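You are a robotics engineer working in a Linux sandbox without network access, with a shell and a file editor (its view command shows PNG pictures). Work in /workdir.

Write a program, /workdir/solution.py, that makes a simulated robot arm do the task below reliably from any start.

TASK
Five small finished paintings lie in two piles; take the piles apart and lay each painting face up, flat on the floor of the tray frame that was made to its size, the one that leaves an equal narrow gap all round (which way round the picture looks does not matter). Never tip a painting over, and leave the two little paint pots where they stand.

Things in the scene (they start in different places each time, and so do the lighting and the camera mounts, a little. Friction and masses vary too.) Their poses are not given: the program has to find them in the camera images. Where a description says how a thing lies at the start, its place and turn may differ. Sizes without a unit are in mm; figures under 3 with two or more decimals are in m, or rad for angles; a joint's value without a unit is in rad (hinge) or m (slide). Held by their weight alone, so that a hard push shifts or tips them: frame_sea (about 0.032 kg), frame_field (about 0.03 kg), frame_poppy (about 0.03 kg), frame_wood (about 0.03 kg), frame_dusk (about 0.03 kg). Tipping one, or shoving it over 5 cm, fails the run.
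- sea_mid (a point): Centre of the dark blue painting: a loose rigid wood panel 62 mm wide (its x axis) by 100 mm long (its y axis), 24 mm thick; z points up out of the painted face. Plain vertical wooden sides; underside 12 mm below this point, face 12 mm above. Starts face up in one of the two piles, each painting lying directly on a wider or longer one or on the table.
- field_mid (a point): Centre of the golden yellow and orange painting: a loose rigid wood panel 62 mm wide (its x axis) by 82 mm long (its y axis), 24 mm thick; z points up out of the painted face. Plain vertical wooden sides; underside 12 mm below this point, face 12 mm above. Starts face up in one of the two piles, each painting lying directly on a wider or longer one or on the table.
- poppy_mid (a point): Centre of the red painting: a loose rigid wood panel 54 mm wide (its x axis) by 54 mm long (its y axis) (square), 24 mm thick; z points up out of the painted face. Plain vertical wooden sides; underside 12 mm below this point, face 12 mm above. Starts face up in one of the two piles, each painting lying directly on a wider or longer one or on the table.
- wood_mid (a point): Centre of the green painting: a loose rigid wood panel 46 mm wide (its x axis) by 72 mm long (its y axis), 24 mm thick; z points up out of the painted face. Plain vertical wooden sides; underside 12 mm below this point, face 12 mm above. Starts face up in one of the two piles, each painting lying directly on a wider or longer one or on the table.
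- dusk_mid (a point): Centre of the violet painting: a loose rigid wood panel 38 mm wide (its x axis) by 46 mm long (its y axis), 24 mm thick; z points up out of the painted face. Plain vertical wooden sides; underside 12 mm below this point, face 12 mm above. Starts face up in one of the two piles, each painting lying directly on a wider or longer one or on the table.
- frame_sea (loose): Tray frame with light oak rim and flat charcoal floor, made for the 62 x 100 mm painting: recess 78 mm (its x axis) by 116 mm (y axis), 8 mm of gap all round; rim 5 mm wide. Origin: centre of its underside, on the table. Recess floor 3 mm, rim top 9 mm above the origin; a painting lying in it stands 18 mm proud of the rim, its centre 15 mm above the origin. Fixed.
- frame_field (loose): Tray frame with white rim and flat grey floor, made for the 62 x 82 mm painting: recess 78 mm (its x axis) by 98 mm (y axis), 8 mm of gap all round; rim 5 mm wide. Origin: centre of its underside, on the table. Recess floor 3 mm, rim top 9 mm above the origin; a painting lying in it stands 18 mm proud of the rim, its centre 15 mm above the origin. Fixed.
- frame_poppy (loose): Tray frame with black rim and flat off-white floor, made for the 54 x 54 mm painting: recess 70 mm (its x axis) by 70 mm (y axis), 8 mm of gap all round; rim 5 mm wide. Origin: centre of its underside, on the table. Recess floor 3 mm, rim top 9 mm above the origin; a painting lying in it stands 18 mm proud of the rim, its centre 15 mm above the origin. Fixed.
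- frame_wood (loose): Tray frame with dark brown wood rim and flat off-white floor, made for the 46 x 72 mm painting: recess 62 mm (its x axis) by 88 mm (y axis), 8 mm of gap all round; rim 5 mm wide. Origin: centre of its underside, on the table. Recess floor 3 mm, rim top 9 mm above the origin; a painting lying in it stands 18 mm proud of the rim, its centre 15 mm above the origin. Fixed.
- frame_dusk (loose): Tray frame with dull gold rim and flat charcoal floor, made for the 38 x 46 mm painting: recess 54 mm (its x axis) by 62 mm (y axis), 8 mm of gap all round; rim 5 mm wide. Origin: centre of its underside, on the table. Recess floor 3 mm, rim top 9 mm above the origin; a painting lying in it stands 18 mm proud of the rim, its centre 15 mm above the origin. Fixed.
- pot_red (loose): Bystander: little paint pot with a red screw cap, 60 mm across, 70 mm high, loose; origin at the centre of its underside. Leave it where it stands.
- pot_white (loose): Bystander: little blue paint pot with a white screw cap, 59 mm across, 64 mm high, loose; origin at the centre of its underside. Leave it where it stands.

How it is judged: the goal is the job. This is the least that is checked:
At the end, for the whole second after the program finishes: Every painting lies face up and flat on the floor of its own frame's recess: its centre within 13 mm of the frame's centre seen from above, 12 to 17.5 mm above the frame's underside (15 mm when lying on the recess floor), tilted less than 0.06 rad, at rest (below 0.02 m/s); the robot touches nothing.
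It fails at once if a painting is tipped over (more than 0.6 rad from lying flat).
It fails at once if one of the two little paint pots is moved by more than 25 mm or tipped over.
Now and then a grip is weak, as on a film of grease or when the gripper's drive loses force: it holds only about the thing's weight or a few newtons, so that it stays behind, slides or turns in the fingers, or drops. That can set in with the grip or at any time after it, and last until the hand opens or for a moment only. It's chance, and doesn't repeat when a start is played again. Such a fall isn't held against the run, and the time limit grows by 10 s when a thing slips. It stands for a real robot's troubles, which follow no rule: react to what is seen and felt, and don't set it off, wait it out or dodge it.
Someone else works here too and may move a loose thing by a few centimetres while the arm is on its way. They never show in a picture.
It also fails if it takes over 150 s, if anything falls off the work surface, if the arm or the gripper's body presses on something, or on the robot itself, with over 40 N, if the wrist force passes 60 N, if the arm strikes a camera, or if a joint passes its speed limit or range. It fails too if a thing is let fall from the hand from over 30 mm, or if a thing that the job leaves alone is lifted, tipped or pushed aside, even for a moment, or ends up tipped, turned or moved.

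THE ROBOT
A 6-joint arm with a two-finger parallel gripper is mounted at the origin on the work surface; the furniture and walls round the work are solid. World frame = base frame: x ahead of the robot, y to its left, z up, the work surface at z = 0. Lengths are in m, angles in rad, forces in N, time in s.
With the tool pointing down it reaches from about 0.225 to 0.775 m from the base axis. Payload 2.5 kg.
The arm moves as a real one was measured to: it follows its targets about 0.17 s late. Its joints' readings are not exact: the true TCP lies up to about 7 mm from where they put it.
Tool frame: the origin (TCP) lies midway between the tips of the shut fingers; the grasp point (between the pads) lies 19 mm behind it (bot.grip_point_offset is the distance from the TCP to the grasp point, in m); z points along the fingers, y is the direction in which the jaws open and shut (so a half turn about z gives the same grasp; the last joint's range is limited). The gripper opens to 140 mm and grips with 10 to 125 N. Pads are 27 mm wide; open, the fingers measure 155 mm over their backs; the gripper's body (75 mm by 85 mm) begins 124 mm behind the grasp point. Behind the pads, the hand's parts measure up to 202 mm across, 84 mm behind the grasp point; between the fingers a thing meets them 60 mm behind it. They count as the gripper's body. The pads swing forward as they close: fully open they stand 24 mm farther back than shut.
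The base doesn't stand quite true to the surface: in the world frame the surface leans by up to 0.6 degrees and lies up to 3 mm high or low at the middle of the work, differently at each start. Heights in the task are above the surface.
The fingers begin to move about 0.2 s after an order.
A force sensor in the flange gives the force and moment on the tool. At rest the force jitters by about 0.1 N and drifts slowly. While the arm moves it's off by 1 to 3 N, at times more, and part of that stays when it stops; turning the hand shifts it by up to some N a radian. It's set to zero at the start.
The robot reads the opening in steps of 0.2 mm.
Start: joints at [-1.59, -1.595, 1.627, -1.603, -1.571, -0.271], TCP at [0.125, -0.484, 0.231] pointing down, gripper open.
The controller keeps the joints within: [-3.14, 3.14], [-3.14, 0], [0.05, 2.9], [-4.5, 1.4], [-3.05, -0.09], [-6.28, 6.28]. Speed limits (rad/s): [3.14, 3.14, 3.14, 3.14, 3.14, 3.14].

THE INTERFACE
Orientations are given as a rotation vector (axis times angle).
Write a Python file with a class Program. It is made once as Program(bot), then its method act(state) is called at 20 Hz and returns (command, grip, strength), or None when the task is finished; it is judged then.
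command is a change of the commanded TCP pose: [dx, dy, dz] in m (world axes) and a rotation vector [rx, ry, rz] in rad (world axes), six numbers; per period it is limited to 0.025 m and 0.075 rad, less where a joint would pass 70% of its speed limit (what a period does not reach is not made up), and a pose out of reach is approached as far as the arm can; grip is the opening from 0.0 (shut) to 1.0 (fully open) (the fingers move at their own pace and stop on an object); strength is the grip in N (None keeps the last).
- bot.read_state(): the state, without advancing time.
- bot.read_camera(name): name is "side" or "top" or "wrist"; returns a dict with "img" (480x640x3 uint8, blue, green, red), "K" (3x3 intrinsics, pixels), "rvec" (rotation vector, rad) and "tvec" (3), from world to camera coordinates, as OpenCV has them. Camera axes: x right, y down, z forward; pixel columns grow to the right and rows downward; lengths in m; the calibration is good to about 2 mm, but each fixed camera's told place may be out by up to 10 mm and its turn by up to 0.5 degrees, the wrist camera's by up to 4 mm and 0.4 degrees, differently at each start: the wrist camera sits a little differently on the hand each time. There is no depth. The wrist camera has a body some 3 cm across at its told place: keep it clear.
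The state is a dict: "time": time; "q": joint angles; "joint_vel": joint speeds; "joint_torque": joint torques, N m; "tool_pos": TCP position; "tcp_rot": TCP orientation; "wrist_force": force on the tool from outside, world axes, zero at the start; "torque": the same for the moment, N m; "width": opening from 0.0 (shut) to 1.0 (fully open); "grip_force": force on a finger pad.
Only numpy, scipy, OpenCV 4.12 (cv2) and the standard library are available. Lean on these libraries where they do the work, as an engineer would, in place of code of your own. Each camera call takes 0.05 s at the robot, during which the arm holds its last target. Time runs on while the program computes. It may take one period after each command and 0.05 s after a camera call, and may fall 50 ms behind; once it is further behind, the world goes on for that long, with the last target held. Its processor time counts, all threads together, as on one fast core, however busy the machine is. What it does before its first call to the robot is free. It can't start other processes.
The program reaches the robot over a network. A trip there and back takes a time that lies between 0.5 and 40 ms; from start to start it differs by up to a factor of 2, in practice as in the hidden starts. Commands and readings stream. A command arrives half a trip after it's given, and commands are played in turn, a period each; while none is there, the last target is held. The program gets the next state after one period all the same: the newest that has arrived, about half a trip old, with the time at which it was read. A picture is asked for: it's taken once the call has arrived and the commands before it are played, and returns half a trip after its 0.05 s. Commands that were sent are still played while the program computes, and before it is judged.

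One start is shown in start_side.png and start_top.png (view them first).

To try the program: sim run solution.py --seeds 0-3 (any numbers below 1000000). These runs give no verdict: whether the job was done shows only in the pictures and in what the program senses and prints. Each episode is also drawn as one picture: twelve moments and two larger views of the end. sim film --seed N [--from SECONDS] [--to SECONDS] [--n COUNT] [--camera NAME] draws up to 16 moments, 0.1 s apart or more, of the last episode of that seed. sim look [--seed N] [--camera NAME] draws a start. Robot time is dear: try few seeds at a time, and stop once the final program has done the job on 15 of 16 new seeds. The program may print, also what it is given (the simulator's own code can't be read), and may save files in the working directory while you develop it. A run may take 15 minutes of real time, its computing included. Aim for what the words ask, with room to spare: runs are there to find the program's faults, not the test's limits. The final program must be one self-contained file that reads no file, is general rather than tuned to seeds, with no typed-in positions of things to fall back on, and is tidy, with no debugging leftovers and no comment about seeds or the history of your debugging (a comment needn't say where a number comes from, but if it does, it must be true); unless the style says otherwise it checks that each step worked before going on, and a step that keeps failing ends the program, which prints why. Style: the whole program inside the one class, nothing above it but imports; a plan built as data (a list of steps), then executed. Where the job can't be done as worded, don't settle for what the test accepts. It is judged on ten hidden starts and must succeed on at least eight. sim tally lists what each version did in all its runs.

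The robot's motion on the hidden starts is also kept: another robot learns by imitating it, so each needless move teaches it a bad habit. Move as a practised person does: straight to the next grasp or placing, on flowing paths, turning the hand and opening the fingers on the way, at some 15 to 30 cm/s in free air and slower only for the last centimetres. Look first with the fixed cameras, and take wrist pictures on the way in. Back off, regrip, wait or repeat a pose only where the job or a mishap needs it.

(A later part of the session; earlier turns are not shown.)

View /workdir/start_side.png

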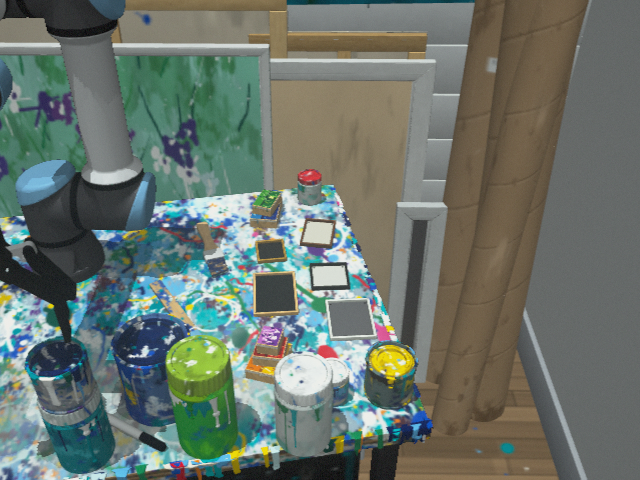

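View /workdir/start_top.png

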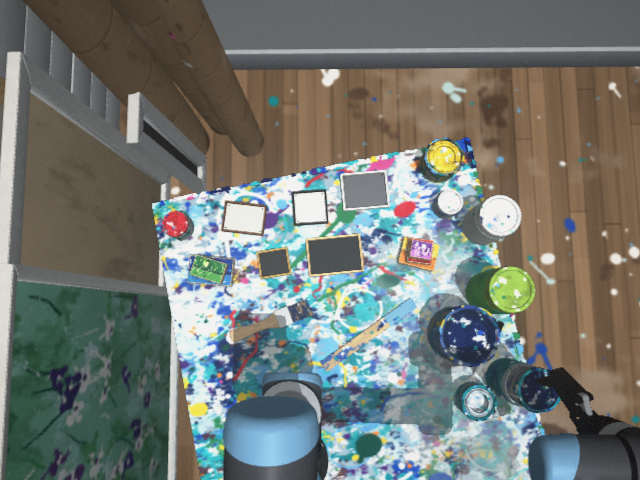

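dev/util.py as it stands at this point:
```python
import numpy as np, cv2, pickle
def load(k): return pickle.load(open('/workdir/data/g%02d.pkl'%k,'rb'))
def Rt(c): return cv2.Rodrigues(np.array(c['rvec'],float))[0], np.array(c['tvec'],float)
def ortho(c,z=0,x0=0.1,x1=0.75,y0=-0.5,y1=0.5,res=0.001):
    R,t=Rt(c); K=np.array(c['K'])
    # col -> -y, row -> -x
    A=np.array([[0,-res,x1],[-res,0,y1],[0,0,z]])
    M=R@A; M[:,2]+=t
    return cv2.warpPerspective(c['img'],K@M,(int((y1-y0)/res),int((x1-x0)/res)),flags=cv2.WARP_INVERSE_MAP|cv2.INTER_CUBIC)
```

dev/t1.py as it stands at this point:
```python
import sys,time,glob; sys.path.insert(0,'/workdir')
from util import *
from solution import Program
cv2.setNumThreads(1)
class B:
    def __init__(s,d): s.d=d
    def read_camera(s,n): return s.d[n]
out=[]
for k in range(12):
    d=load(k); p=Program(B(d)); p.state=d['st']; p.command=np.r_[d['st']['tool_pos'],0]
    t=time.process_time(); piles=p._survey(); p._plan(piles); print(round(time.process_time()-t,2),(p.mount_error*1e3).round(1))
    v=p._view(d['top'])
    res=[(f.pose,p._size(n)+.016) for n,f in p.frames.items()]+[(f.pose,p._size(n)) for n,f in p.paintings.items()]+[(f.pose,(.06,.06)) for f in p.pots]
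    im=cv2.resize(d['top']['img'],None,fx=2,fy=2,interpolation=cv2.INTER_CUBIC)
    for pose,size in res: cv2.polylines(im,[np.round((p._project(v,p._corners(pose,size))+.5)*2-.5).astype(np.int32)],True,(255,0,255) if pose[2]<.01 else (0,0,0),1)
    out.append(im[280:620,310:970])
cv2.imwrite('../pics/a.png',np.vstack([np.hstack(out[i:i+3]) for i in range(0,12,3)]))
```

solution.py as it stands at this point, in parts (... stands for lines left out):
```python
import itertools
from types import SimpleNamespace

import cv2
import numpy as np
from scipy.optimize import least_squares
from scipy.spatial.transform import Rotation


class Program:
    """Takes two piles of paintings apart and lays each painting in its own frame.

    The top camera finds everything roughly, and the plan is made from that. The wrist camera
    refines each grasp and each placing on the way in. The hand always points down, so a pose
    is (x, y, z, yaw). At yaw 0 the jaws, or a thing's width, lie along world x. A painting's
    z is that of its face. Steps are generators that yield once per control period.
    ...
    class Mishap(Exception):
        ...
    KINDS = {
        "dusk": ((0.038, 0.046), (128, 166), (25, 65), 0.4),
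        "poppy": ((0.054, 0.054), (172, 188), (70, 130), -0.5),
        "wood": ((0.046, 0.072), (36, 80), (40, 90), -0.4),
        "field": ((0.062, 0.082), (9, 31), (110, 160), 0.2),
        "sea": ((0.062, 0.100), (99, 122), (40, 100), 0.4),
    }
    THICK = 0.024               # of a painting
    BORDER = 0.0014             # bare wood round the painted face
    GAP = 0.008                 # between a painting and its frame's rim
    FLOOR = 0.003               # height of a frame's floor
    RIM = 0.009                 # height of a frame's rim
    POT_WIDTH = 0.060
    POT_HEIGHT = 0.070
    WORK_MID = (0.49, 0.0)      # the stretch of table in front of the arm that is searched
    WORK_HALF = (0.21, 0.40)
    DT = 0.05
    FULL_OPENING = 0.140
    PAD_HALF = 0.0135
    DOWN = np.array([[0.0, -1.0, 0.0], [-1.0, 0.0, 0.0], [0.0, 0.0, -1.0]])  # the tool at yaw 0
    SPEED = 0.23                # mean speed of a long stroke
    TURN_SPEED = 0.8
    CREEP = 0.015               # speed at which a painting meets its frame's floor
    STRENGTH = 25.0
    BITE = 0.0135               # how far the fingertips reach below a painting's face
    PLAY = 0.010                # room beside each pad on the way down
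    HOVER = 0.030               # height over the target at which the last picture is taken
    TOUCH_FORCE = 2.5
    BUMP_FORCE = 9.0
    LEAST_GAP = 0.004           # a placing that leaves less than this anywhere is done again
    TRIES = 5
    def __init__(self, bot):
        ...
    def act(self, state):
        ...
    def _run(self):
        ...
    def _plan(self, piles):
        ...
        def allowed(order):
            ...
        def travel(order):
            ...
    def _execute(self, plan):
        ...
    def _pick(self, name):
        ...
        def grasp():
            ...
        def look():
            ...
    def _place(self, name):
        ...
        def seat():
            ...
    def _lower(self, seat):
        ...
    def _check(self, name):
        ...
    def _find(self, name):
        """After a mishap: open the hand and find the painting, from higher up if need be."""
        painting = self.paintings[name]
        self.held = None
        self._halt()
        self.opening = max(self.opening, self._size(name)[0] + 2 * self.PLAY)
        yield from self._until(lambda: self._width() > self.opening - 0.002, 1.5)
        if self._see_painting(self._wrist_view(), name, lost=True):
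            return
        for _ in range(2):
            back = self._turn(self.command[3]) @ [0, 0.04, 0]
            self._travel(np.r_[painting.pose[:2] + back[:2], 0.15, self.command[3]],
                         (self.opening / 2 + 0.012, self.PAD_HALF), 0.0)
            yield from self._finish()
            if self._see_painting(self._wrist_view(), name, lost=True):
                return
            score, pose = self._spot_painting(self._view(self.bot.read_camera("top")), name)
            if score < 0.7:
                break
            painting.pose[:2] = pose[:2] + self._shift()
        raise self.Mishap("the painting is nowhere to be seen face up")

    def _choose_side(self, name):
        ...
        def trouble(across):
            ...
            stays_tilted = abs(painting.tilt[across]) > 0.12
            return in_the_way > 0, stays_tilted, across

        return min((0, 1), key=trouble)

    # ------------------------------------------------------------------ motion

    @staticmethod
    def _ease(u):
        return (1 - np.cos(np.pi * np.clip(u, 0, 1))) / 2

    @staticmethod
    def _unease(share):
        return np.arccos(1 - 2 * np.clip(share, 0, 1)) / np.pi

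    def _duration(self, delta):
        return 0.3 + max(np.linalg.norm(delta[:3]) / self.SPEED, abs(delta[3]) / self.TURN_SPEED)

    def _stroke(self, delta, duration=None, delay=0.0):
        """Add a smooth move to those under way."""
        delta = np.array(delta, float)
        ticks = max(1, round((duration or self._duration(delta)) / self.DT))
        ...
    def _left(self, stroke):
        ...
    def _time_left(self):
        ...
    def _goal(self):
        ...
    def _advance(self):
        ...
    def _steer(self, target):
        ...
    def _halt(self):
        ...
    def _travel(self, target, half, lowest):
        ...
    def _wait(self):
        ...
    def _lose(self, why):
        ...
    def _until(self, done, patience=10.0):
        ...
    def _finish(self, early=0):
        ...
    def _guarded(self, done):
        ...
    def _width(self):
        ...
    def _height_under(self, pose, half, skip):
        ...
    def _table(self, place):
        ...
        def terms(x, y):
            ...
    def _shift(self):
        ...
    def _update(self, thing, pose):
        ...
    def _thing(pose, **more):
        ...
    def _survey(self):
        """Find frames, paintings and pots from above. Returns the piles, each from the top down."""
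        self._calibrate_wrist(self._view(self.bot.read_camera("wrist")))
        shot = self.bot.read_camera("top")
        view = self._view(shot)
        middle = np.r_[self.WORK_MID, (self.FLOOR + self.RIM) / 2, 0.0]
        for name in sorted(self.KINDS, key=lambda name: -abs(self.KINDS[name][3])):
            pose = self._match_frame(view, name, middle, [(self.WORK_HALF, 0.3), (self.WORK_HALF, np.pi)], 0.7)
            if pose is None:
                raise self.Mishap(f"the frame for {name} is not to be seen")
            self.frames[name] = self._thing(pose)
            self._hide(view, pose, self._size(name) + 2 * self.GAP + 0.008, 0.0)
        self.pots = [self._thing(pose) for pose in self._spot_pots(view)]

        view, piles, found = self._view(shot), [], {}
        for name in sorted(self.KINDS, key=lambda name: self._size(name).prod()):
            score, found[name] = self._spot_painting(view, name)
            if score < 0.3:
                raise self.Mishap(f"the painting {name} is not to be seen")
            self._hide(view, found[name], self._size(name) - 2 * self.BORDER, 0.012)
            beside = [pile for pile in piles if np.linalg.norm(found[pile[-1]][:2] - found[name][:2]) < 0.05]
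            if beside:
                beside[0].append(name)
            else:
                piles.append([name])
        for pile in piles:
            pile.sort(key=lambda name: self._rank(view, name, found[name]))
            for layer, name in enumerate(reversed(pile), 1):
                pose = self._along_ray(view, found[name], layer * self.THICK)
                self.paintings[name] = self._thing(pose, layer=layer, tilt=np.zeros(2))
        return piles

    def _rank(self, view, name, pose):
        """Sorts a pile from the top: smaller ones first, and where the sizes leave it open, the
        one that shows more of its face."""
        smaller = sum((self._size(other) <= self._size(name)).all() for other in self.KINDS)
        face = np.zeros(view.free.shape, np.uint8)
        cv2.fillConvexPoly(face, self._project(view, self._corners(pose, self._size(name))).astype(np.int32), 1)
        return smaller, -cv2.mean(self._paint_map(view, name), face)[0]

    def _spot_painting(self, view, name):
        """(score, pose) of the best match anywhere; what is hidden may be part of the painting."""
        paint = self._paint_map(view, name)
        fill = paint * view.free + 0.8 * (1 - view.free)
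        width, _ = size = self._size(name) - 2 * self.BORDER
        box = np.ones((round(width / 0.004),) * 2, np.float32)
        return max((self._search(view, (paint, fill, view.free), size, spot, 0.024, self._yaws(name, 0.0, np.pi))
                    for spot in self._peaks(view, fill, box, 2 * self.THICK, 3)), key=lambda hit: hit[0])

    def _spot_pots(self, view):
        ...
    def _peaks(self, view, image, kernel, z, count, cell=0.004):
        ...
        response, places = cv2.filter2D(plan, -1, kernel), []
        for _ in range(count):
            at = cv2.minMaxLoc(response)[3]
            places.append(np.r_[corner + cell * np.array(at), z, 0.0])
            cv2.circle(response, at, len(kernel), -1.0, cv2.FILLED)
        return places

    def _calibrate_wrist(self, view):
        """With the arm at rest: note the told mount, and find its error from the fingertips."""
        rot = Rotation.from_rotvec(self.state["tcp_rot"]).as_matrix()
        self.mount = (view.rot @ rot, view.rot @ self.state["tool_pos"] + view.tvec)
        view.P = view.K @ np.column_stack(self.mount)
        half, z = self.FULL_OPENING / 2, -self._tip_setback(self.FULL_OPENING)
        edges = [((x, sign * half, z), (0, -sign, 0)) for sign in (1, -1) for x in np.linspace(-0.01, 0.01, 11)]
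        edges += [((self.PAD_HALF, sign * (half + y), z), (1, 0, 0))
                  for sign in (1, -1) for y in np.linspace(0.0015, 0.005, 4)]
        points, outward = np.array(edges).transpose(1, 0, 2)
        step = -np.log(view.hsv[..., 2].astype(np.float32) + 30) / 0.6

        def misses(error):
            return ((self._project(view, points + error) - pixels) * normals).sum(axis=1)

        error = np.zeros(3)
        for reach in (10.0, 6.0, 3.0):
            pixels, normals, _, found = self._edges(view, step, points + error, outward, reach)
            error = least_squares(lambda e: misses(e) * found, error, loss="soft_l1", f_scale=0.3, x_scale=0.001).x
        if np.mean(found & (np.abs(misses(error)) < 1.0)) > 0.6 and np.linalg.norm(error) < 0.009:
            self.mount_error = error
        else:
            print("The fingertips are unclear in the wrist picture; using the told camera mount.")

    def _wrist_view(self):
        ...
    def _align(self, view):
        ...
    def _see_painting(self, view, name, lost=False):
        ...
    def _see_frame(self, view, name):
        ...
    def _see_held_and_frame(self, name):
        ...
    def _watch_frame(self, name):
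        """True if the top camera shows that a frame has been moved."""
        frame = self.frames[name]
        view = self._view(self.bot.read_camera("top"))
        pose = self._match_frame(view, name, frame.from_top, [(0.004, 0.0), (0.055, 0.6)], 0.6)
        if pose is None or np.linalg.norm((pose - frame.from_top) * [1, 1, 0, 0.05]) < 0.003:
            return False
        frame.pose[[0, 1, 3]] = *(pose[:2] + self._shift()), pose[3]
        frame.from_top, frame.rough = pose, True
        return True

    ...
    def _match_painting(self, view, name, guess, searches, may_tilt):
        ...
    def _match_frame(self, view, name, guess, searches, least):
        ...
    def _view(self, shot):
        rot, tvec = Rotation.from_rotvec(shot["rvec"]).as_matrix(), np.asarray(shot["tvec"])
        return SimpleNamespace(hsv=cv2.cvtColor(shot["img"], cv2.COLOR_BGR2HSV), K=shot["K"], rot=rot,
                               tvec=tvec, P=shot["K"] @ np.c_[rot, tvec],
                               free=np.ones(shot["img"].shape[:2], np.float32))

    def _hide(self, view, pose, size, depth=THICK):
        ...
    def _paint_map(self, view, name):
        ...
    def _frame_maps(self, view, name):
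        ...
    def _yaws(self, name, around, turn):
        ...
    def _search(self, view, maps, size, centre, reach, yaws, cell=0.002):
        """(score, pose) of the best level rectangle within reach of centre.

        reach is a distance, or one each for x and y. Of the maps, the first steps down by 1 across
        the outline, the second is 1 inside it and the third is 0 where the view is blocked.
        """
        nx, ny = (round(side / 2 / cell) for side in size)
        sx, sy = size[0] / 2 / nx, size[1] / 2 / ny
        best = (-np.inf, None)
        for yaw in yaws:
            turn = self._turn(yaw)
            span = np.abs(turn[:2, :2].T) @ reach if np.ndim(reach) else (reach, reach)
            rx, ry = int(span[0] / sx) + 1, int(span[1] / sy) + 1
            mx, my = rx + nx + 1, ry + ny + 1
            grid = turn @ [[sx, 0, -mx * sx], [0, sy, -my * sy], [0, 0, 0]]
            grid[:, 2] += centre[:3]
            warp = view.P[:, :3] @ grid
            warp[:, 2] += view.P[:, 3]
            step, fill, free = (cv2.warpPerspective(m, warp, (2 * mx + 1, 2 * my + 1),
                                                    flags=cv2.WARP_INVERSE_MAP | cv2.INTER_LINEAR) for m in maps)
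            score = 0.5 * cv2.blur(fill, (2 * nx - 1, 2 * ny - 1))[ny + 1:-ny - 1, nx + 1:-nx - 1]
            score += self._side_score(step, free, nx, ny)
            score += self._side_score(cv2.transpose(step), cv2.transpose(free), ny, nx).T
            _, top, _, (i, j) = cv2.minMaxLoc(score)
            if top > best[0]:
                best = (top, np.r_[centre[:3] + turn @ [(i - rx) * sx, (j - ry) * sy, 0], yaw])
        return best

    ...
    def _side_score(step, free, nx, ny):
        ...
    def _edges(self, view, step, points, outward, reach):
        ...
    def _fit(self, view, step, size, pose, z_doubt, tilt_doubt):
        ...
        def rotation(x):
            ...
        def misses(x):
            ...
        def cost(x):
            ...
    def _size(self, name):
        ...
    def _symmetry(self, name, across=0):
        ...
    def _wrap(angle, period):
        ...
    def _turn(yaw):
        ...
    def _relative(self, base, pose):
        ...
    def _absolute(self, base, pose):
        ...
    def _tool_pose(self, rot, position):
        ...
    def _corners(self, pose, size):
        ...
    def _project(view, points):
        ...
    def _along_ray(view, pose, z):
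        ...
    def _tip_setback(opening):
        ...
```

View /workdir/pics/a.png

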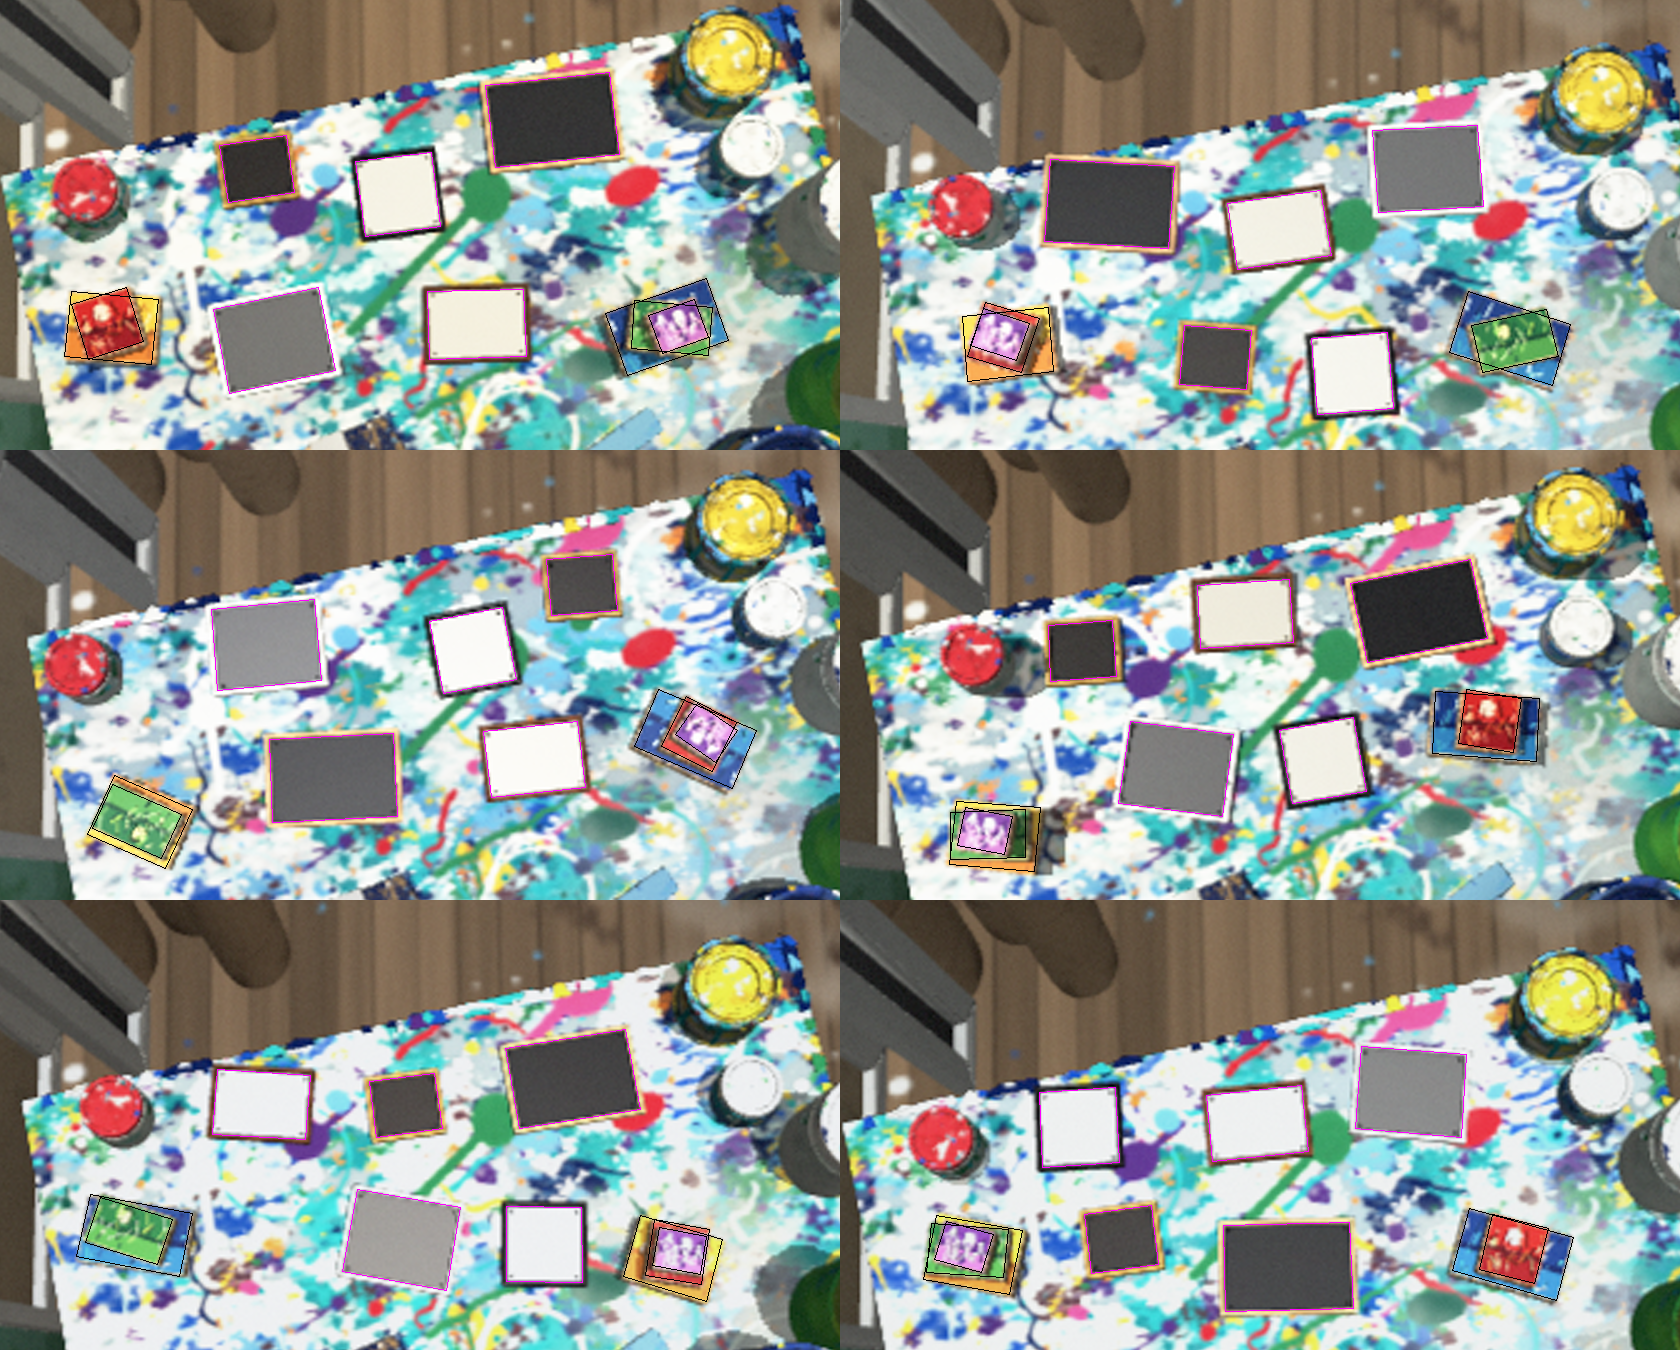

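```bash
cd /workdir/dev; cat > t3.py <<'E'
import sys,time,glob; sys.path.insert(0,'/workdir')
from util import *
from solution import Program
p=Program(None); rows=[]
for k in (0,3,5,6,9):
    c=load(k)['top']; v=p._view(c)
    ms=[c['img']]+[cv2.cvtColor((p._paint_map(v,n)*255).astype(np.uint8),cv2.COLOR_GRAY2BGR) for n in ('dusk','wood','field','sea')]
    rows.append(np.hstack([m[130:340,130:510] for m in ms]))
    w=load(k)['wrist']['img']
    print(k,np.percentile(v.hsv[...,2],[1,50,99]),np.percentile(v.hsv[200:300,200:400,1],[50,90,99]))
cv2.imwrite('../pics/a.png',np.vstack(rows))
v=p._view(load(6)['top']); print(v.hsv[246:274,395:430,1]); 
E
python3 t3.py | head -8
```

View /workdir/pics/a.png

```text
0 [ 43. 121. 250.] [ 34. 153. 193.]
3 [ 33. 109. 250.] [ 33. 154. 192.]
5 [ 35. 104. 240.] [ 22. 151. 192.]
6 [ 45. 108. 238.] [ 27. 130. 160.]
9 [ 36. 101. 243.] [ 21. 141. 185.]
[[ 16  37  66  44  11   2   3   5   4   1   1   1   0   0  20  67  95  98
   91  77  27   5   1   1   0   0   1   2   4   3   2   1   1   2   0]
 [ 14  20  21  10   1   0  12  25   8   2   0   1   2   2  32  89 102  83
```

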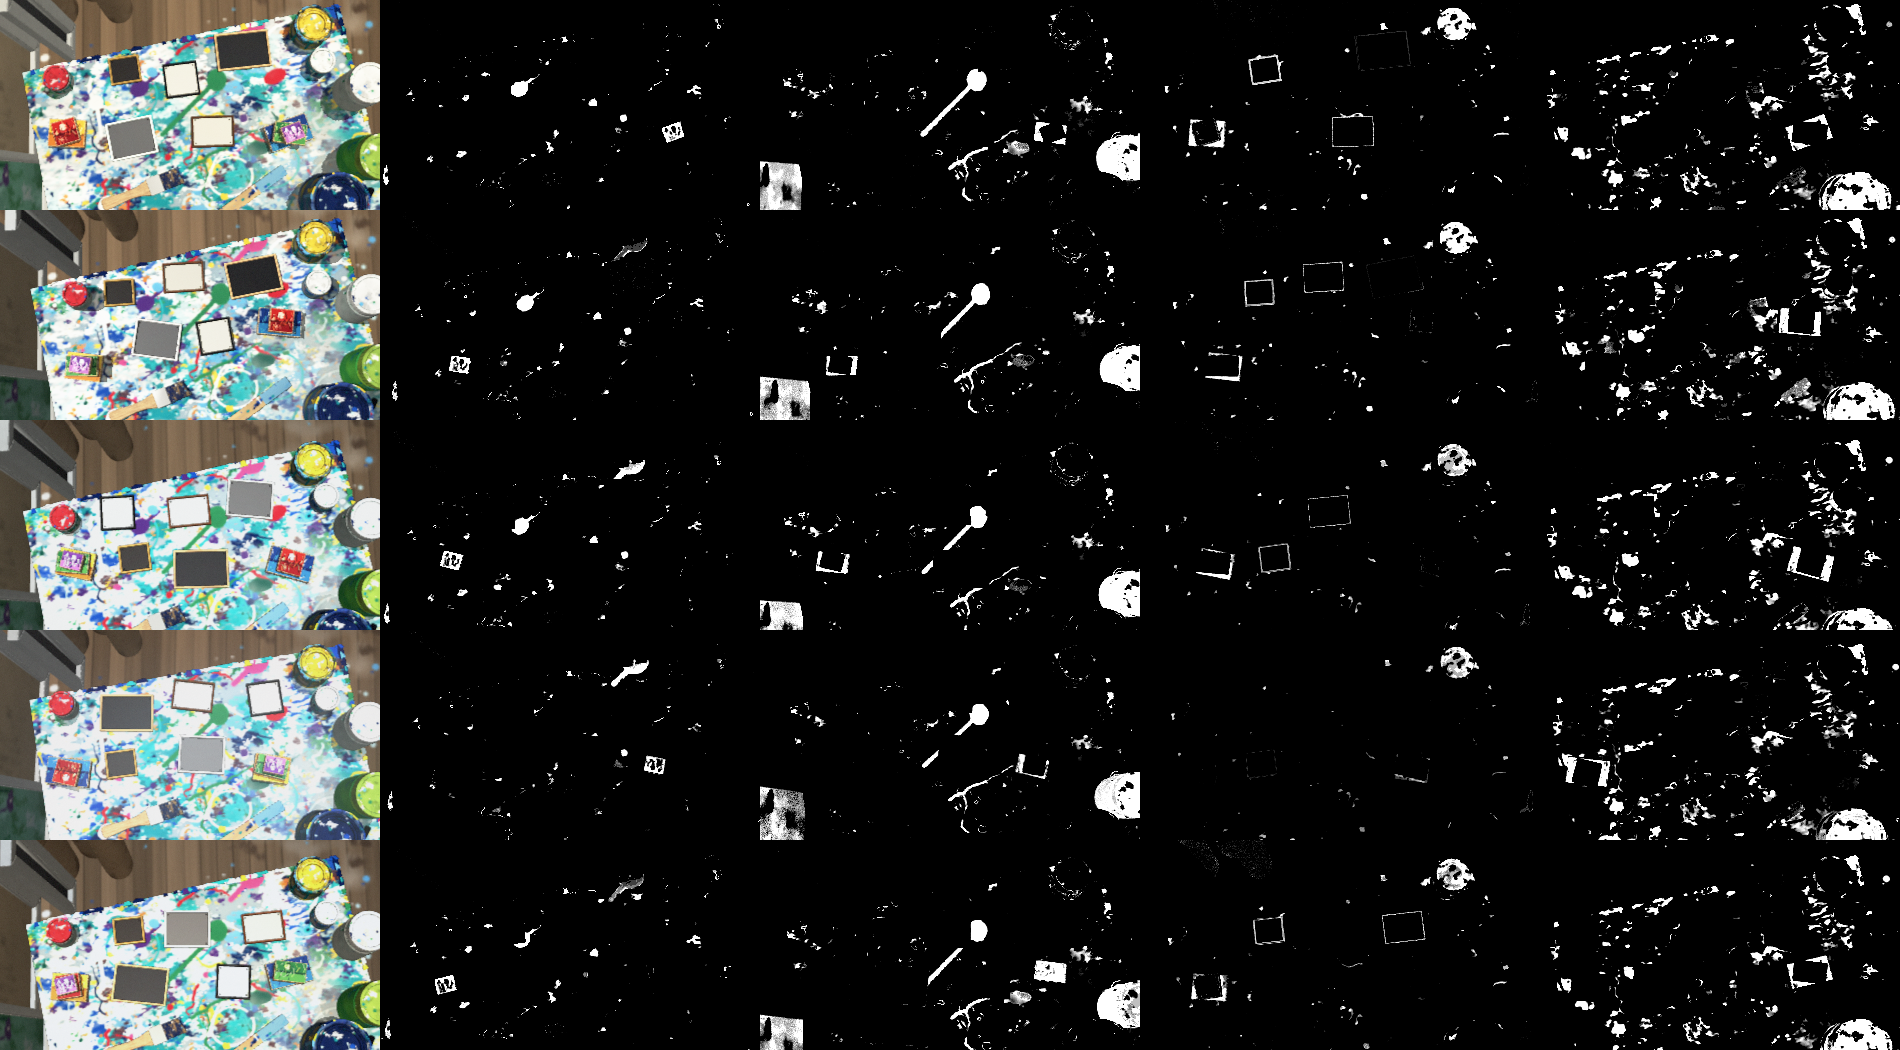

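```bash
cd /workdir/dev; cat > t3.py <<'E'
import sys,time,glob; sys.path.insert(0,'/workdir')
from util import *
from solution import Program
np.set_printoptions(precision=3,suppress=True,linewidth=160)
p=Program(None); rows=[]
for k in range(12):
    c=load(k)['top']; v=p._view(c)
    s=v.hsv[::4,::4]; print(k,np.percentile(s[...,1][s[...,2]>100],[90,98,99.5]), end=' ')
    s=p._view(load(k)['wrist']).hsv[::4,::4]; print(np.percentile(s[...,1][s[...,2]>100],[90,98,99.5]))
    if k not in (0,3,5): continue
    for name in p.KINDS:
        paint = p._paint_map(v, name)
        fill = paint * v.free + 0.8 * (1 - v.free)
        width, _ = size = p._size(name) - 2 * p.BORDER
        box = np.ones((round(width / 0.004),) * 2, np.float32)
        hits=[]
        for spot in p._peaks(v, fill, box, 2 * p.THICK, 4):
            hits.append(p._search(v, (paint, fill, v.free), size, spot, 0.024, p._yaws(name, 0.0, np.pi))); print('   ',name,spot[:2],round(hits[-1][0],2),hits[-1][1])
        p._hide(v,max(hits,key=lambda h:h[0])[1],size,.012)
E
python3 t3.py
```

```text
0 [112. 179. 195.] [144.    202.    228.955]
    dusk [0.516 0.064] 0.56 [0.522 0.062 0.048 1.257]
    dusk [ 0.416 -0.276] 0.91 [ 0.414 -0.275  0.048  0.314]
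    dusk [ 0.504 -0.328] 0.04 [ 0.494 -0.331  0.048 -0.942]
    dusk [ 0.476 -0.092] 0.03 [ 0.499 -0.095  0.048  1.361]
    poppy [0.548 0.248] 0.54 [ 0.548  0.252  0.048 -0.098]
    poppy [0.424 0.228] 1.09 [0.426 0.229 0.048 0.295]
    poppy [ 0.412 -0.272] 0.12 [ 0.407 -0.277  0.048  0.295]
    poppy [ 0.536 -0.24 ] 0.27 [ 0.551 -0.236  0.048  0.393]
    wood [ 0.348 -0.4  ] 0.53 [ 0.344 -0.398  0.048 -0.419]
    wood [ 0.532 -0.108] 0.45 [ 0.523 -0.104  0.048  1.152]
    wood [0.34  0.396] 0.51 [ 0.344  0.4    0.048 -0.105]
    wood [0.28  0.344] 0.34 [ 0.268  0.369  0.048 -0.314]
    field [0.424 0.232] 0.76 [ 0.421  0.224  0.048 -0.105]
    field [ 0.66  -0.332] 0.42 [ 0.659 -0.339  0.048 -0.733]
    field [ 0.348 -0.4  ] 0.18 [ 0.349 -0.403  0.048 -0.524]
    field [ 0.42  -0.276] -0.02 [ 0.427 -0.289  0.048  0.105]
    sea [ 0.288 -0.4  ] 0.44 [ 0.308 -0.394  0.048 -1.466]
    sea [0.424 0.232] 0.34 [ 0.413  0.241  0.048 -0.838]
    sea [ 0.348 -0.396] 0.32 [ 0.325 -0.387  0.048  0.942]
    sea [ 0.692 -0.4  ] -0.01 [ 0.688 -0.42   0.048  0.419]
1 [114. 177. 193.] [163. 220. 248.]
2 [121. 180. 196.] [156.   217.86 244.  ]
3 [131.    184.    198.695] [165. 223. 255.]
    dusk [0.536 0.052] 0.54 [0.534 0.052 0.048 0.   ]
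    dusk [0.4   0.208] 0.91 [ 0.397  0.205  0.048 -0.209]
    dusk [ 0.452 -0.172] 0.06 [ 0.446 -0.18   0.048  1.152]
    dusk [ 0.648 -0.188] 0.01 [ 0.662 -0.209  0.048 -0.105]
    poppy [ 0.484 -0.256] 0.96 [ 0.484 -0.256  0.048 -0.098]
    poppy [0.56  0.216] 0.59 [ 0.559  0.219  0.048 -0.393]
    poppy [0.396 0.204] 0.15 [ 0.39   0.205  0.048 -0.196]
    poppy [ 0.548 -0.252] 0.17 [ 0.529 -0.256  0.048  0.196]
    wood [0.28  0.336] 0.33 [ 0.278  0.362  0.048 -0.314]
    wood [ 0.548 -0.12 ] 0.4 [ 0.541 -0.117  0.048  1.152]
    wood [0.34  0.296] 0.58 [0.341 0.308 0.048 0.105]
    wood [ 0.368 -0.4  ] 0.56 [ 0.37  -0.413  0.048  1.257]
    field [ 0.696 -0.344] 0.4 [ 0.675 -0.352  0.048 -0.733]
    field [ 0.484 -0.256] 0.11 [ 0.483 -0.268  0.048 -0.105]
    field [0.336 0.312] 0.16 [0.347 0.305 0.048 0.105]
    field [0.392 0.2  ] 0.55 [ 0.394  0.196  0.048 -0.105]
    sea [ 0.304 -0.384] 0.39 [ 0.289 -0.382  0.048  1.047]
    sea [0.392 0.184] 0.32 [ 0.394  0.2    0.048 -0.105]
    sea [ 0.484 -0.24 ] 0.68 [ 0.481 -0.254  0.048 -0.105]
    sea [ 0.28  -0.328] 0.43 [ 0.273 -0.349  0.048 -0.419]
4 [130.2 182.  197. ] [170. 228. 255.]
5 [141. 186. 200.] [164. 220. 239.]
    dusk [0.52  0.052] 0.51 [0.519 0.044 0.048 0.105]
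    dusk [0.448 0.208] 0.94 [ 0.447  0.206  0.048 -0.314]
    dusk [ 0.644 -0.208] 0.31 [ 0.644 -0.205  0.048  0.942]
    dusk [ 0.624 -0.176] 0.31 [ 0.646 -0.195  0.048  0.105]
    poppy [0.544 0.228] 0.54 [ 0.545  0.229  0.048 -0.785]
    poppy [ 0.428 -0.28 ] 1.03 [ 0.427 -0.278  0.048 -0.295]
    poppy [0.448 0.204] 0.14 [ 0.44   0.206  0.048 -0.295]
    poppy [ 0.532 -0.26 ] 0.15 [ 0.527 -0.267  0.048 -0.098]
    wood [ 0.348 -0.4  ] 0.52 [ 0.34  -0.408  0.048 -0.419]
    wood [0.336 0.3  ] 0.62 [0.335 0.306 0.048 0.105]
    wood [0.28  0.336] 0.37 [ 0.271  0.36   0.048 -0.314]
    wood [ 0.428 -0.276] 0.3 [ 0.418 -0.279  0.048  1.257]
    field [ 0.428 -0.276] 0.11 [ 0.414 -0.274  0.048  1.257]
    field [0.332 0.304] 0.15 [0.342 0.303 0.048 0.105]
    field [ 0.66  -0.344] 0.29 [ 0.656 -0.348  0.048 -0.838]
    field [0.44  0.204] 0.49 [ 0.441  0.2    0.048 -0.209]
    sea [ 0.284 -0.384] 0.38 [ 0.271 -0.382  0.048  0.942]
    sea [0.44  0.204] 0.31 [ 0.416  0.204  0.048 -1.571]
    sea [ 0.428 -0.268] 0.72 [ 0.423 -0.277  0.048 -0.314]
    sea [ 0.696 -0.4  ] -0.0 [ 0.681 -0.376  0.048 -1.466]
6 [125. 165. 179.] [167. 229. 255.]
7 [136. 183. 198.] [165.   225.48 255.  ]
8 [138. 184. 199.] [152.   199.   221.74]
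9 [129.   180.   195.68] [162. 224. 255.]
10 [101. 153. 175.] [170. 225. 255.]
11 [133. 183. 199.] [162. 221. 255.]
```

```bash
cd /workdir; python3 - <<'E'
import re
s=open('solution.py').read()
a=s.index('    def _spot_painting('); b=s.index('    def _calibrate_wrist(')
s=s[:a]+'''    def _spot_painting(self, view, name, places):
        """(score, pose) of the best match near the places; what is hidden may be part of the painting."""
        paint = self._paint_map(view, name)
        maps = (paint, paint * view.free + 0.8 * (1 - view.free), view.free)
        size, yaws = self._size(name) - 2 * self.BORDER, self._yaws(name, 0.0, np.pi)
        return max((self._search(view, maps, size, place, 0.024, yaws) for place in places), key=lambda hit: hit[0])

    def _patches(self, view, name):
        """The likeliest places of a painting by its colour alone."""
        return self._blobs(view, self._paint_map(view, name), self._size(name).mean(), 2 * self.THICK, 3)

    def _spot_pots(self, view):
        """The places of the red cap and the white cap."""
        white = (cv2.inRange(view.hsv, (0, 0, 200), (180, 35, 255)) > 0).astype(np.float32)
        return [self._blobs(view, colour, self.POT_WIDTH, self.POT_HEIGHT, 1)[0]
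                for colour in (self._paint_map(view, "poppy"), white)]

    def _blobs(self, view, colour, diameter, z, count, cell=0.004):
        """Places at height z with a disc of that colour in view and something else round it."""
        corner = np.subtract(self.WORK_MID, self.WORK_HALF)
        grid = np.array([[cell, 0, corner[0]], [0, cell, corner[1]], [0, 0, z], [0, 0, 1]])
        shape = tuple(round(2 * half / cell) for half in self.WORK_HALF)
        plan = cv2.warpPerspective(colour * view.free, view.P @ grid, shape,
                                   flags=cv2.WARP_INVERSE_MAP | cv2.INTER_LINEAR)
        radius = np.hypot(*np.mgrid[-14:15, -14:15]) * cell / (diameter / 2)
        disc, ring = radius < 0.95, (radius > 1.02) & (radius < 1.35)
        response, places = cv2.filter2D(plan, -1, disc / disc.sum() - ring / ring.sum()), []
        for _ in range(count):
            at = cv2.minMaxLoc(response)[3]
            places.append(np.r_[corner + cell * np.array(at), z, 0.0])
            cv2.circle(response, at, round(diameter / cell), -1.0, cv2.FILLED)
        return places

'''+s[b:]
s=s.replace('''        self.pots = [self._thing(pose) for pose in self._spot_pots(view)]

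        view, piles, found = self._view(shot), [], {}
''','''        piles, found = [], {}
''')
s=s.replace('''            score, found[name] = self._spot_painting(view, name)
''','''            places = [found[pile[-1]] for pile in piles] + (self._patches(view, name) if len(piles) < 2 else [])
            score, found[name] = self._spot_painting(view, name, places)
''')
s=s.replace('''        shot = self.bot.read_camera("top")
        view = self._view(shot)
''','''        view = self._view(self.bot.read_camera("top"))
''')
s=s.replace('''            self._hide(view, pose, self._size(name) + 2 * self.GAP + 0.008, 0.0)
''','''            self._hide(view, pose, self._size(name) + 2 * self.GAP + 0.008, 0.0)
        no_frames, view.free = view.free, np.ones_like(view.free)
''')
s=s.replace('''tilt=np.zeros(2))
        return piles''','''tilt=np.zeros(2))
        view.free *= no_frames
        self.pots = [self._thing(pose) for pose in self._spot_pots(view)]
        return piles''')
s=s.replace('''            score, pose = self._spot_painting(self._view(self.bot.read_camera("top")), name)
''','''            top = self._view(self.bot.read_camera("top"))
            score, pose = self._spot_painting(top, name, self._patches(top, name))
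''')
s=s.replace('''        return SimpleNamespace(hsv=cv2.cvtColor(shot["img"], cv2.COLOR_BGR2HSV), K=shot["K"], rot=rot,
                               tvec=tvec, P=shot["K"] @ np.c_[rot, tvec],
                               free=np.ones(shot["img"].shape[:2], np.float32))''','''        hsv = cv2.cvtColor(shot["img"], cv2.COLOR_BGR2HSV)
        sample = hsv[::8, ::8]
        vivid = np.percentile(sample[sample[..., 2] > 80][:, 1], 98)
        if vivid < 185:     # a washed-out picture
            hsv[..., 1] = cv2.convertScaleAbs(hsv[..., 1], alpha=185 / vivid)
        return SimpleNamespace(hsv=hsv, K=shot["K"], rot=rot, tvec=tvec, P=shot["K"] @ np.c_[rot, tvec],
                               free=np.ones(hsv.shape[:2], np.float32))''')
open('solution.py','w').write(s)
E
cd dev; sed -i 's/^out=\[\]/out=[]\no=Program._spot_painting\ndef sp(s,*a):\n    r=o(s,*a); print(round(r[0],2),end=" "); return r\nProgram._spot_painting=sp/' t1.py; python3 t1.py
```

View /workdir/pics/a.png

```text
0.91 1.09 0.76 0.79 0.54 Piles, from the top: [['dusk', 'wood', 'sea'], ['poppy', 'field']] Order: ['dusk', 'poppy', 'field', 'wood', 'sea']
1.17 [-0.7 -3.4 -0.9]
0.98 0.79 1.09 0.7 0.65 Piles, from the top: [['dusk', 'poppy', 'field'], ['wood', 'sea']] Order: ['wood', 'dusk', 'poppy', 'sea', 'field']
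0.85 [-1.6  0.3 -1.7]
0.95 0.82 1.0 0.72 0.74 Piles, from the top: [['dusk', 'poppy', 'sea'], ['wood', 'field']] Order: ['dusk', 'poppy', 'wood', 'sea', 'field']
0.86 [ 0.9 -0.6 -2.2]
0.96 0.95 0.77 0.75 0.66 Piles, from the top: [['dusk', 'wood', 'field'], ['poppy', 'sea']] Order: ['poppy', 'dusk', 'wood', 'field', 'sea']
0.93 [-2.1  0.2 -0. ]
0.89 0.83 1.03 0.62 0.59 Piles, from the top: [['dusk', 'poppy', 'field'], ['wood', 'sea']] Order: ['dusk', 'wood', 'sea', 'poppy', 'field']
1.01 [3.6 0.5 1. ]
0.99 1.03 0.8 0.69 0.72 Piles, from the top: [['dusk', 'wood', 'field'], ['poppy', 'sea']] Order: ['poppy', 'dusk', 'wood', 'field', 'sea']
0.88 [ 1.7 -0.5  2.8]
0.88 1.0 0.77 0.41 0.62 Piles, from the top: [['dusk', 'wood', 'field'], ['poppy', 'sea']] Order: ['dusk', 'poppy', 'wood', 'field', 'sea']
0.81 [ 0.5  0.5 -3.6]
0.87 0.83 0.99 0.68 0.61 Piles, from the top: [['dusk', 'poppy', 'sea'], ['wood', 'field']] Order: ['dusk', 'wood', 'field', 'poppy', 'sea']
0.85 [ 0.4 -1.5 -1.6]
0.94 0.97 0.76 0.64 0.64 Piles, from the top: [['dusk', 'wood', 'field'], ['poppy', 'sea']] Order: ['dusk', 'wood', 'poppy', 'sea', 'field']
0.84 [ 1.   1.2 -1.2]
0.92 0.76 0.97 0.65 0.65 Piles, from the top: [['dusk', 'poppy', 'field'], ['wood', 'sea']] Order: ['wood', 'sea', 'dusk', 'poppy', 'field']
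0.81 [-0.4 -1.6 -1.6]
1.11 1.01 0.86 0.7 0.61 Piles, from the top: [['dusk', 'wood', 'field'], ['poppy', 'sea']] Order: ['poppy', 'sea', 'dusk', 'wood', 'field']
0.74 [-1.3 -3.3  1.5]
1.01 0.95 0.77 0.72 0.56 Piles, from the top: [['dusk', 'wood', 'sea'], ['poppy', 'field']] Order: ['poppy', 'dusk', 'wood', 'sea', 'field']
0.74 [-2.3  1.1  0.8]
```

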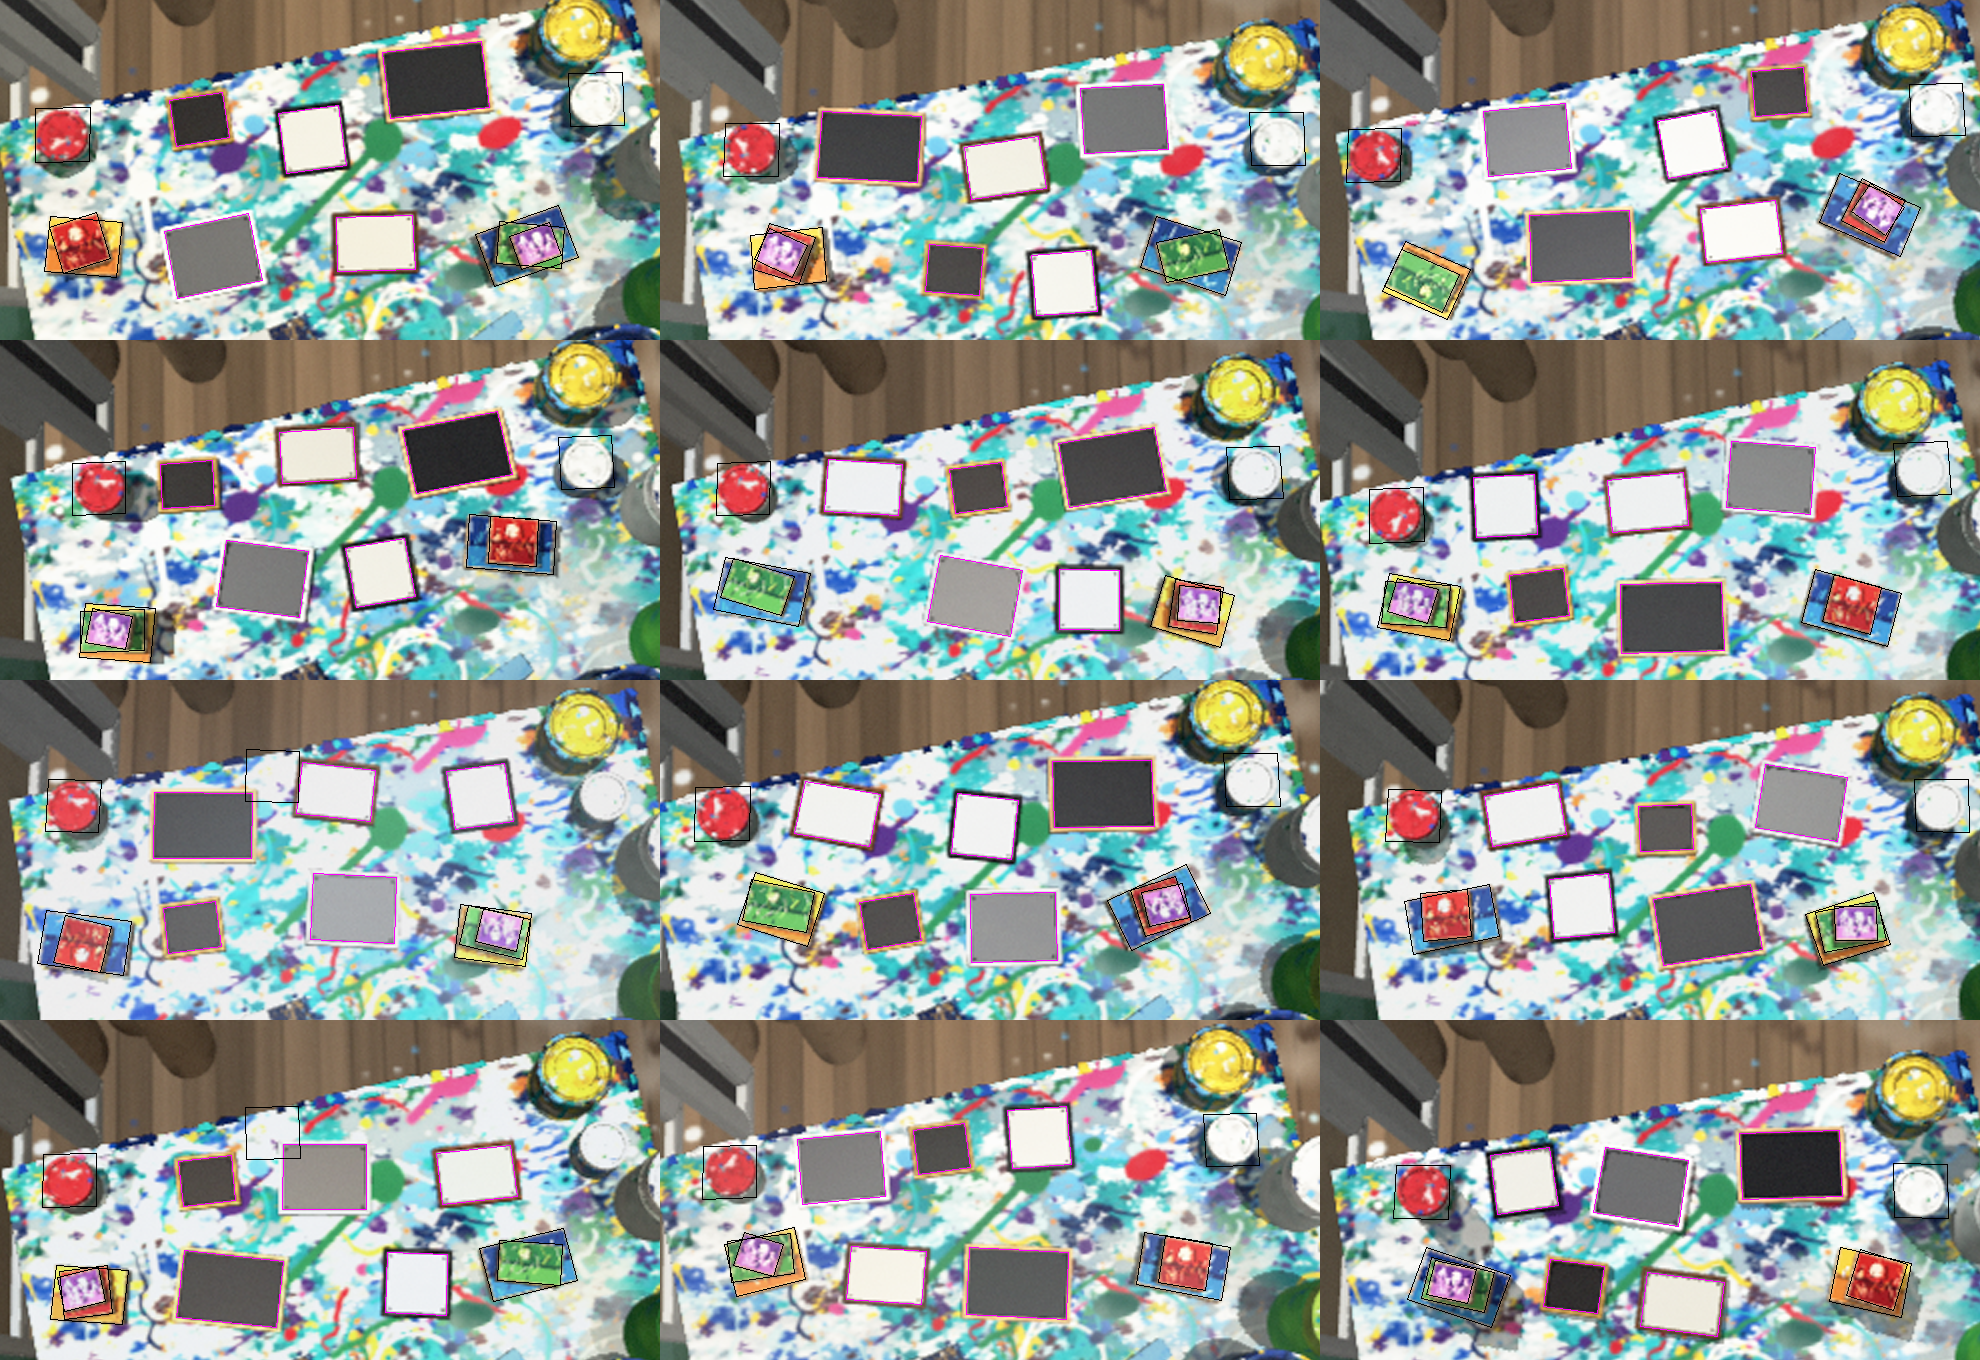

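```bash
cd /workdir; python3 - <<'E'
s=open('solution.py').read()
s=s.replace('''        plan = cv2.warpPerspective(colour * view.free, view.P @ grid, shape,
                                   flags=cv2.WARP_INVERSE_MAP | cv2.INTER_LINEAR)
''','''        surely, maybe = (self._resample(image, view.P @ grid, shape)
                         for image in (colour * view.free, np.maximum(colour, 1 - view.free)))
''')
s=s.replace('''        response, places = cv2.filter2D(plan, -1, disc / disc.sum() - ring / ring.sum()), []
''','''        response = cv2.filter2D(surely, -1, disc / disc.sum()) - cv2.filter2D(maybe, -1, ring / ring.sum())
        places = []
''')
s=s.replace('''(cv2.warpPerspective(m, warp, (2 * mx + 1, 2 * my + 1),
                                                    flags=cv2.WARP_INVERSE_MAP | cv2.INTER_LINEAR) for m in maps)''','''(self._resample(image, warp, (2 * mx + 1, 2 * my + 1)) for image in maps)''')
s=s.replace('''    @staticmethod
    def _side_score(''','''    @staticmethod
    def _resample(image, grid_to_pixel, shape):
        return cv2.warpPerspective(image, grid_to_pixel, shape, flags=cv2.WARP_INVERSE_MAP | cv2.INTER_LINEAR)

    @staticmethod
    def _side_score(''')
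s=s.replace("if score < 0.3:","if score < 0.15:")
open('solution.py','w').write(s)
E
cd dev; echo "" >> t1.py; sed -i 's/^    v=p._view(d\[.top.\])/    print([f.pose[:2].round(3) for f in p.pots]); v=p._view(d["top"])/' t1.py; python3 t1.py | grep array
cat > mk.py <<'E'
# builds dev/logged.py: the solution plus recording
s=open('/workdir/solution.py').read().replace('class Program:','class Base:')
s+='''

import pickle, time, os
class Rec:
    def __init__(s, bot, owner): s.bot=bot; s.o=owner; s.grip_point_offset=bot.grip_point_offset
    def read_state(s): return s.bot.read_state()
    def read_camera(s, n):
        c=s.bot.read_camera(n); s.o.pics.append(dict(c,name=n,t=s.o.state['time'],fits=[])); return c
class Program(Base):
    def __init__(s, bot):
        s.pics=[]; s.log=[]; s.ev=[]
        super().__init__(Rec(bot,s))
    def _fit(s, view, step, size, pose, *a):
        f=super()._fit(view, step, size, pose, *a)
        s.pics[-1]['fits'].append((np.array(size),f.pose.copy(),f.tilt.copy(),f.share,f.sides,view.P.copy(),getattr(view,'tool',None)))
        s.pics[-1]['free']=view.free>0
        return f
    def _lower(s, seat):
        s.ev.append(('seat',s.state['time'],s.held.name,seat.copy(),s.held.pose.copy(),s._table(seat)))
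        yield from super()._lower(seat)
        s.ev.append(('down',s.state['time'],s._goal()))
    def act(s, st):
        t=time.process_time()
        r=super().act(st)
        s.log.append((st,s.command.copy(),s.opening,time.process_time()-t))
        if r is None or len(s.log)%100==0 or np.linalg.norm(st['wrist_force'])>25:
            if not hasattr(s,'k'): s.k='%d_%d'%(time.time()%100000,os.getpid())
            if r is None: print('log',s.k)
            if r is None: pickle.dump(dict(pics=s.pics,log=s.log,ev=s.ev,sound=s.soundings,off=s.offsets,me=s.mount_error),open('/workdir/data/r%s.pkl'%s.k,'wb'))
        return r
'''
open('/workdir/dev/logged.py','w').write(s)
E
python3 mk.py; cd ..; time sim run dev/logged.py --seeds 0-1
```

```text
[array([0.544, 0.244]), array([ 0.572, -0.344])]
[array([0.56 , 0.228]), array([ 0.572, -0.356])]
[array([0.536, 0.256]), array([ 0.58 , -0.376])]
[array([0.556, 0.212]), array([ 0.568, -0.34 ])]
[array([0.556, 0.224]), array([ 0.56 , -0.352])]
[array([0.54, 0.22]), array([ 0.572, -0.36 ])]
[array([0.556, 0.232]), array([ 0.584, -0.368])]
[array([0.556, 0.22 ]), array([ 0.588, -0.364])]
[array([0.568, 0.236]), array([ 0.584, -0.36 ])]
[array([0.548, 0.228]), array([ 0.572, -0.376])]
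[array([0.548, 0.224]), array([ 0.568, -0.344])]
[array([0.524, 0.204]), array([ 0.532, -0.344])]
seed 0: stopped at 13.00 s: the force at the wrist passed 60 N (13.0 s, 1.12 s of it while the program computed)
  peaks (forces smoothed over 0.04 s; joint_speed as a share of its limit): {'wrist_N': 68.45, 'joint_speed': 0.36}
  printed:
    Piles, from the top: [['dusk', 'poppy', 'field'], ['wood', 'sea']] Order: ['wood', 'dusk', 'poppy', 'sea', 'field']
    8.5 s: wood is in its frame, narrowest gap 7.5 mm.
    10.1 s: pick dusk: the painting is not where it was; trying again.
    12.9 s: pick dusk: the painting is not where it was; trying again.
seed 1: ran (22.06 s, 1.27 s of it while the program computed)
  peaks (forces smoothed over 0.04 s; joint_speed as a share of its limit): {'wrist_N': 12.08, 'joint_speed': 0.34}
  printed:
    Piles, from the top: [['dusk', 'wood', 'sea'], ['poppy', 'field']] Order: ['dusk', 'poppy', 'field', 'wood', 'sea']
    6.4 s: place dusk: the painting is not seen in the fingers; trying again.
    11.0 s: place dusk: the painting is not seen in the fingers; trying again.
    15.5 s: place dusk: the painting is not seen in the fingers; trying again.
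    17.7 s: place dusk: the painting is not seen in the fingers; trying again.
    Giving up: dusk failed 5 times, last in 'place': the painting is not seen in the fingers.
    log 22649_1456
seed 0 drawn, picture: /workdir/pics/film_17_0.png
seed 1 drawn, picture: /workdir/pics/film_17_1.png
2 run

real	1m5.641s
user	0m0.035s
sys	0m0.011s
```

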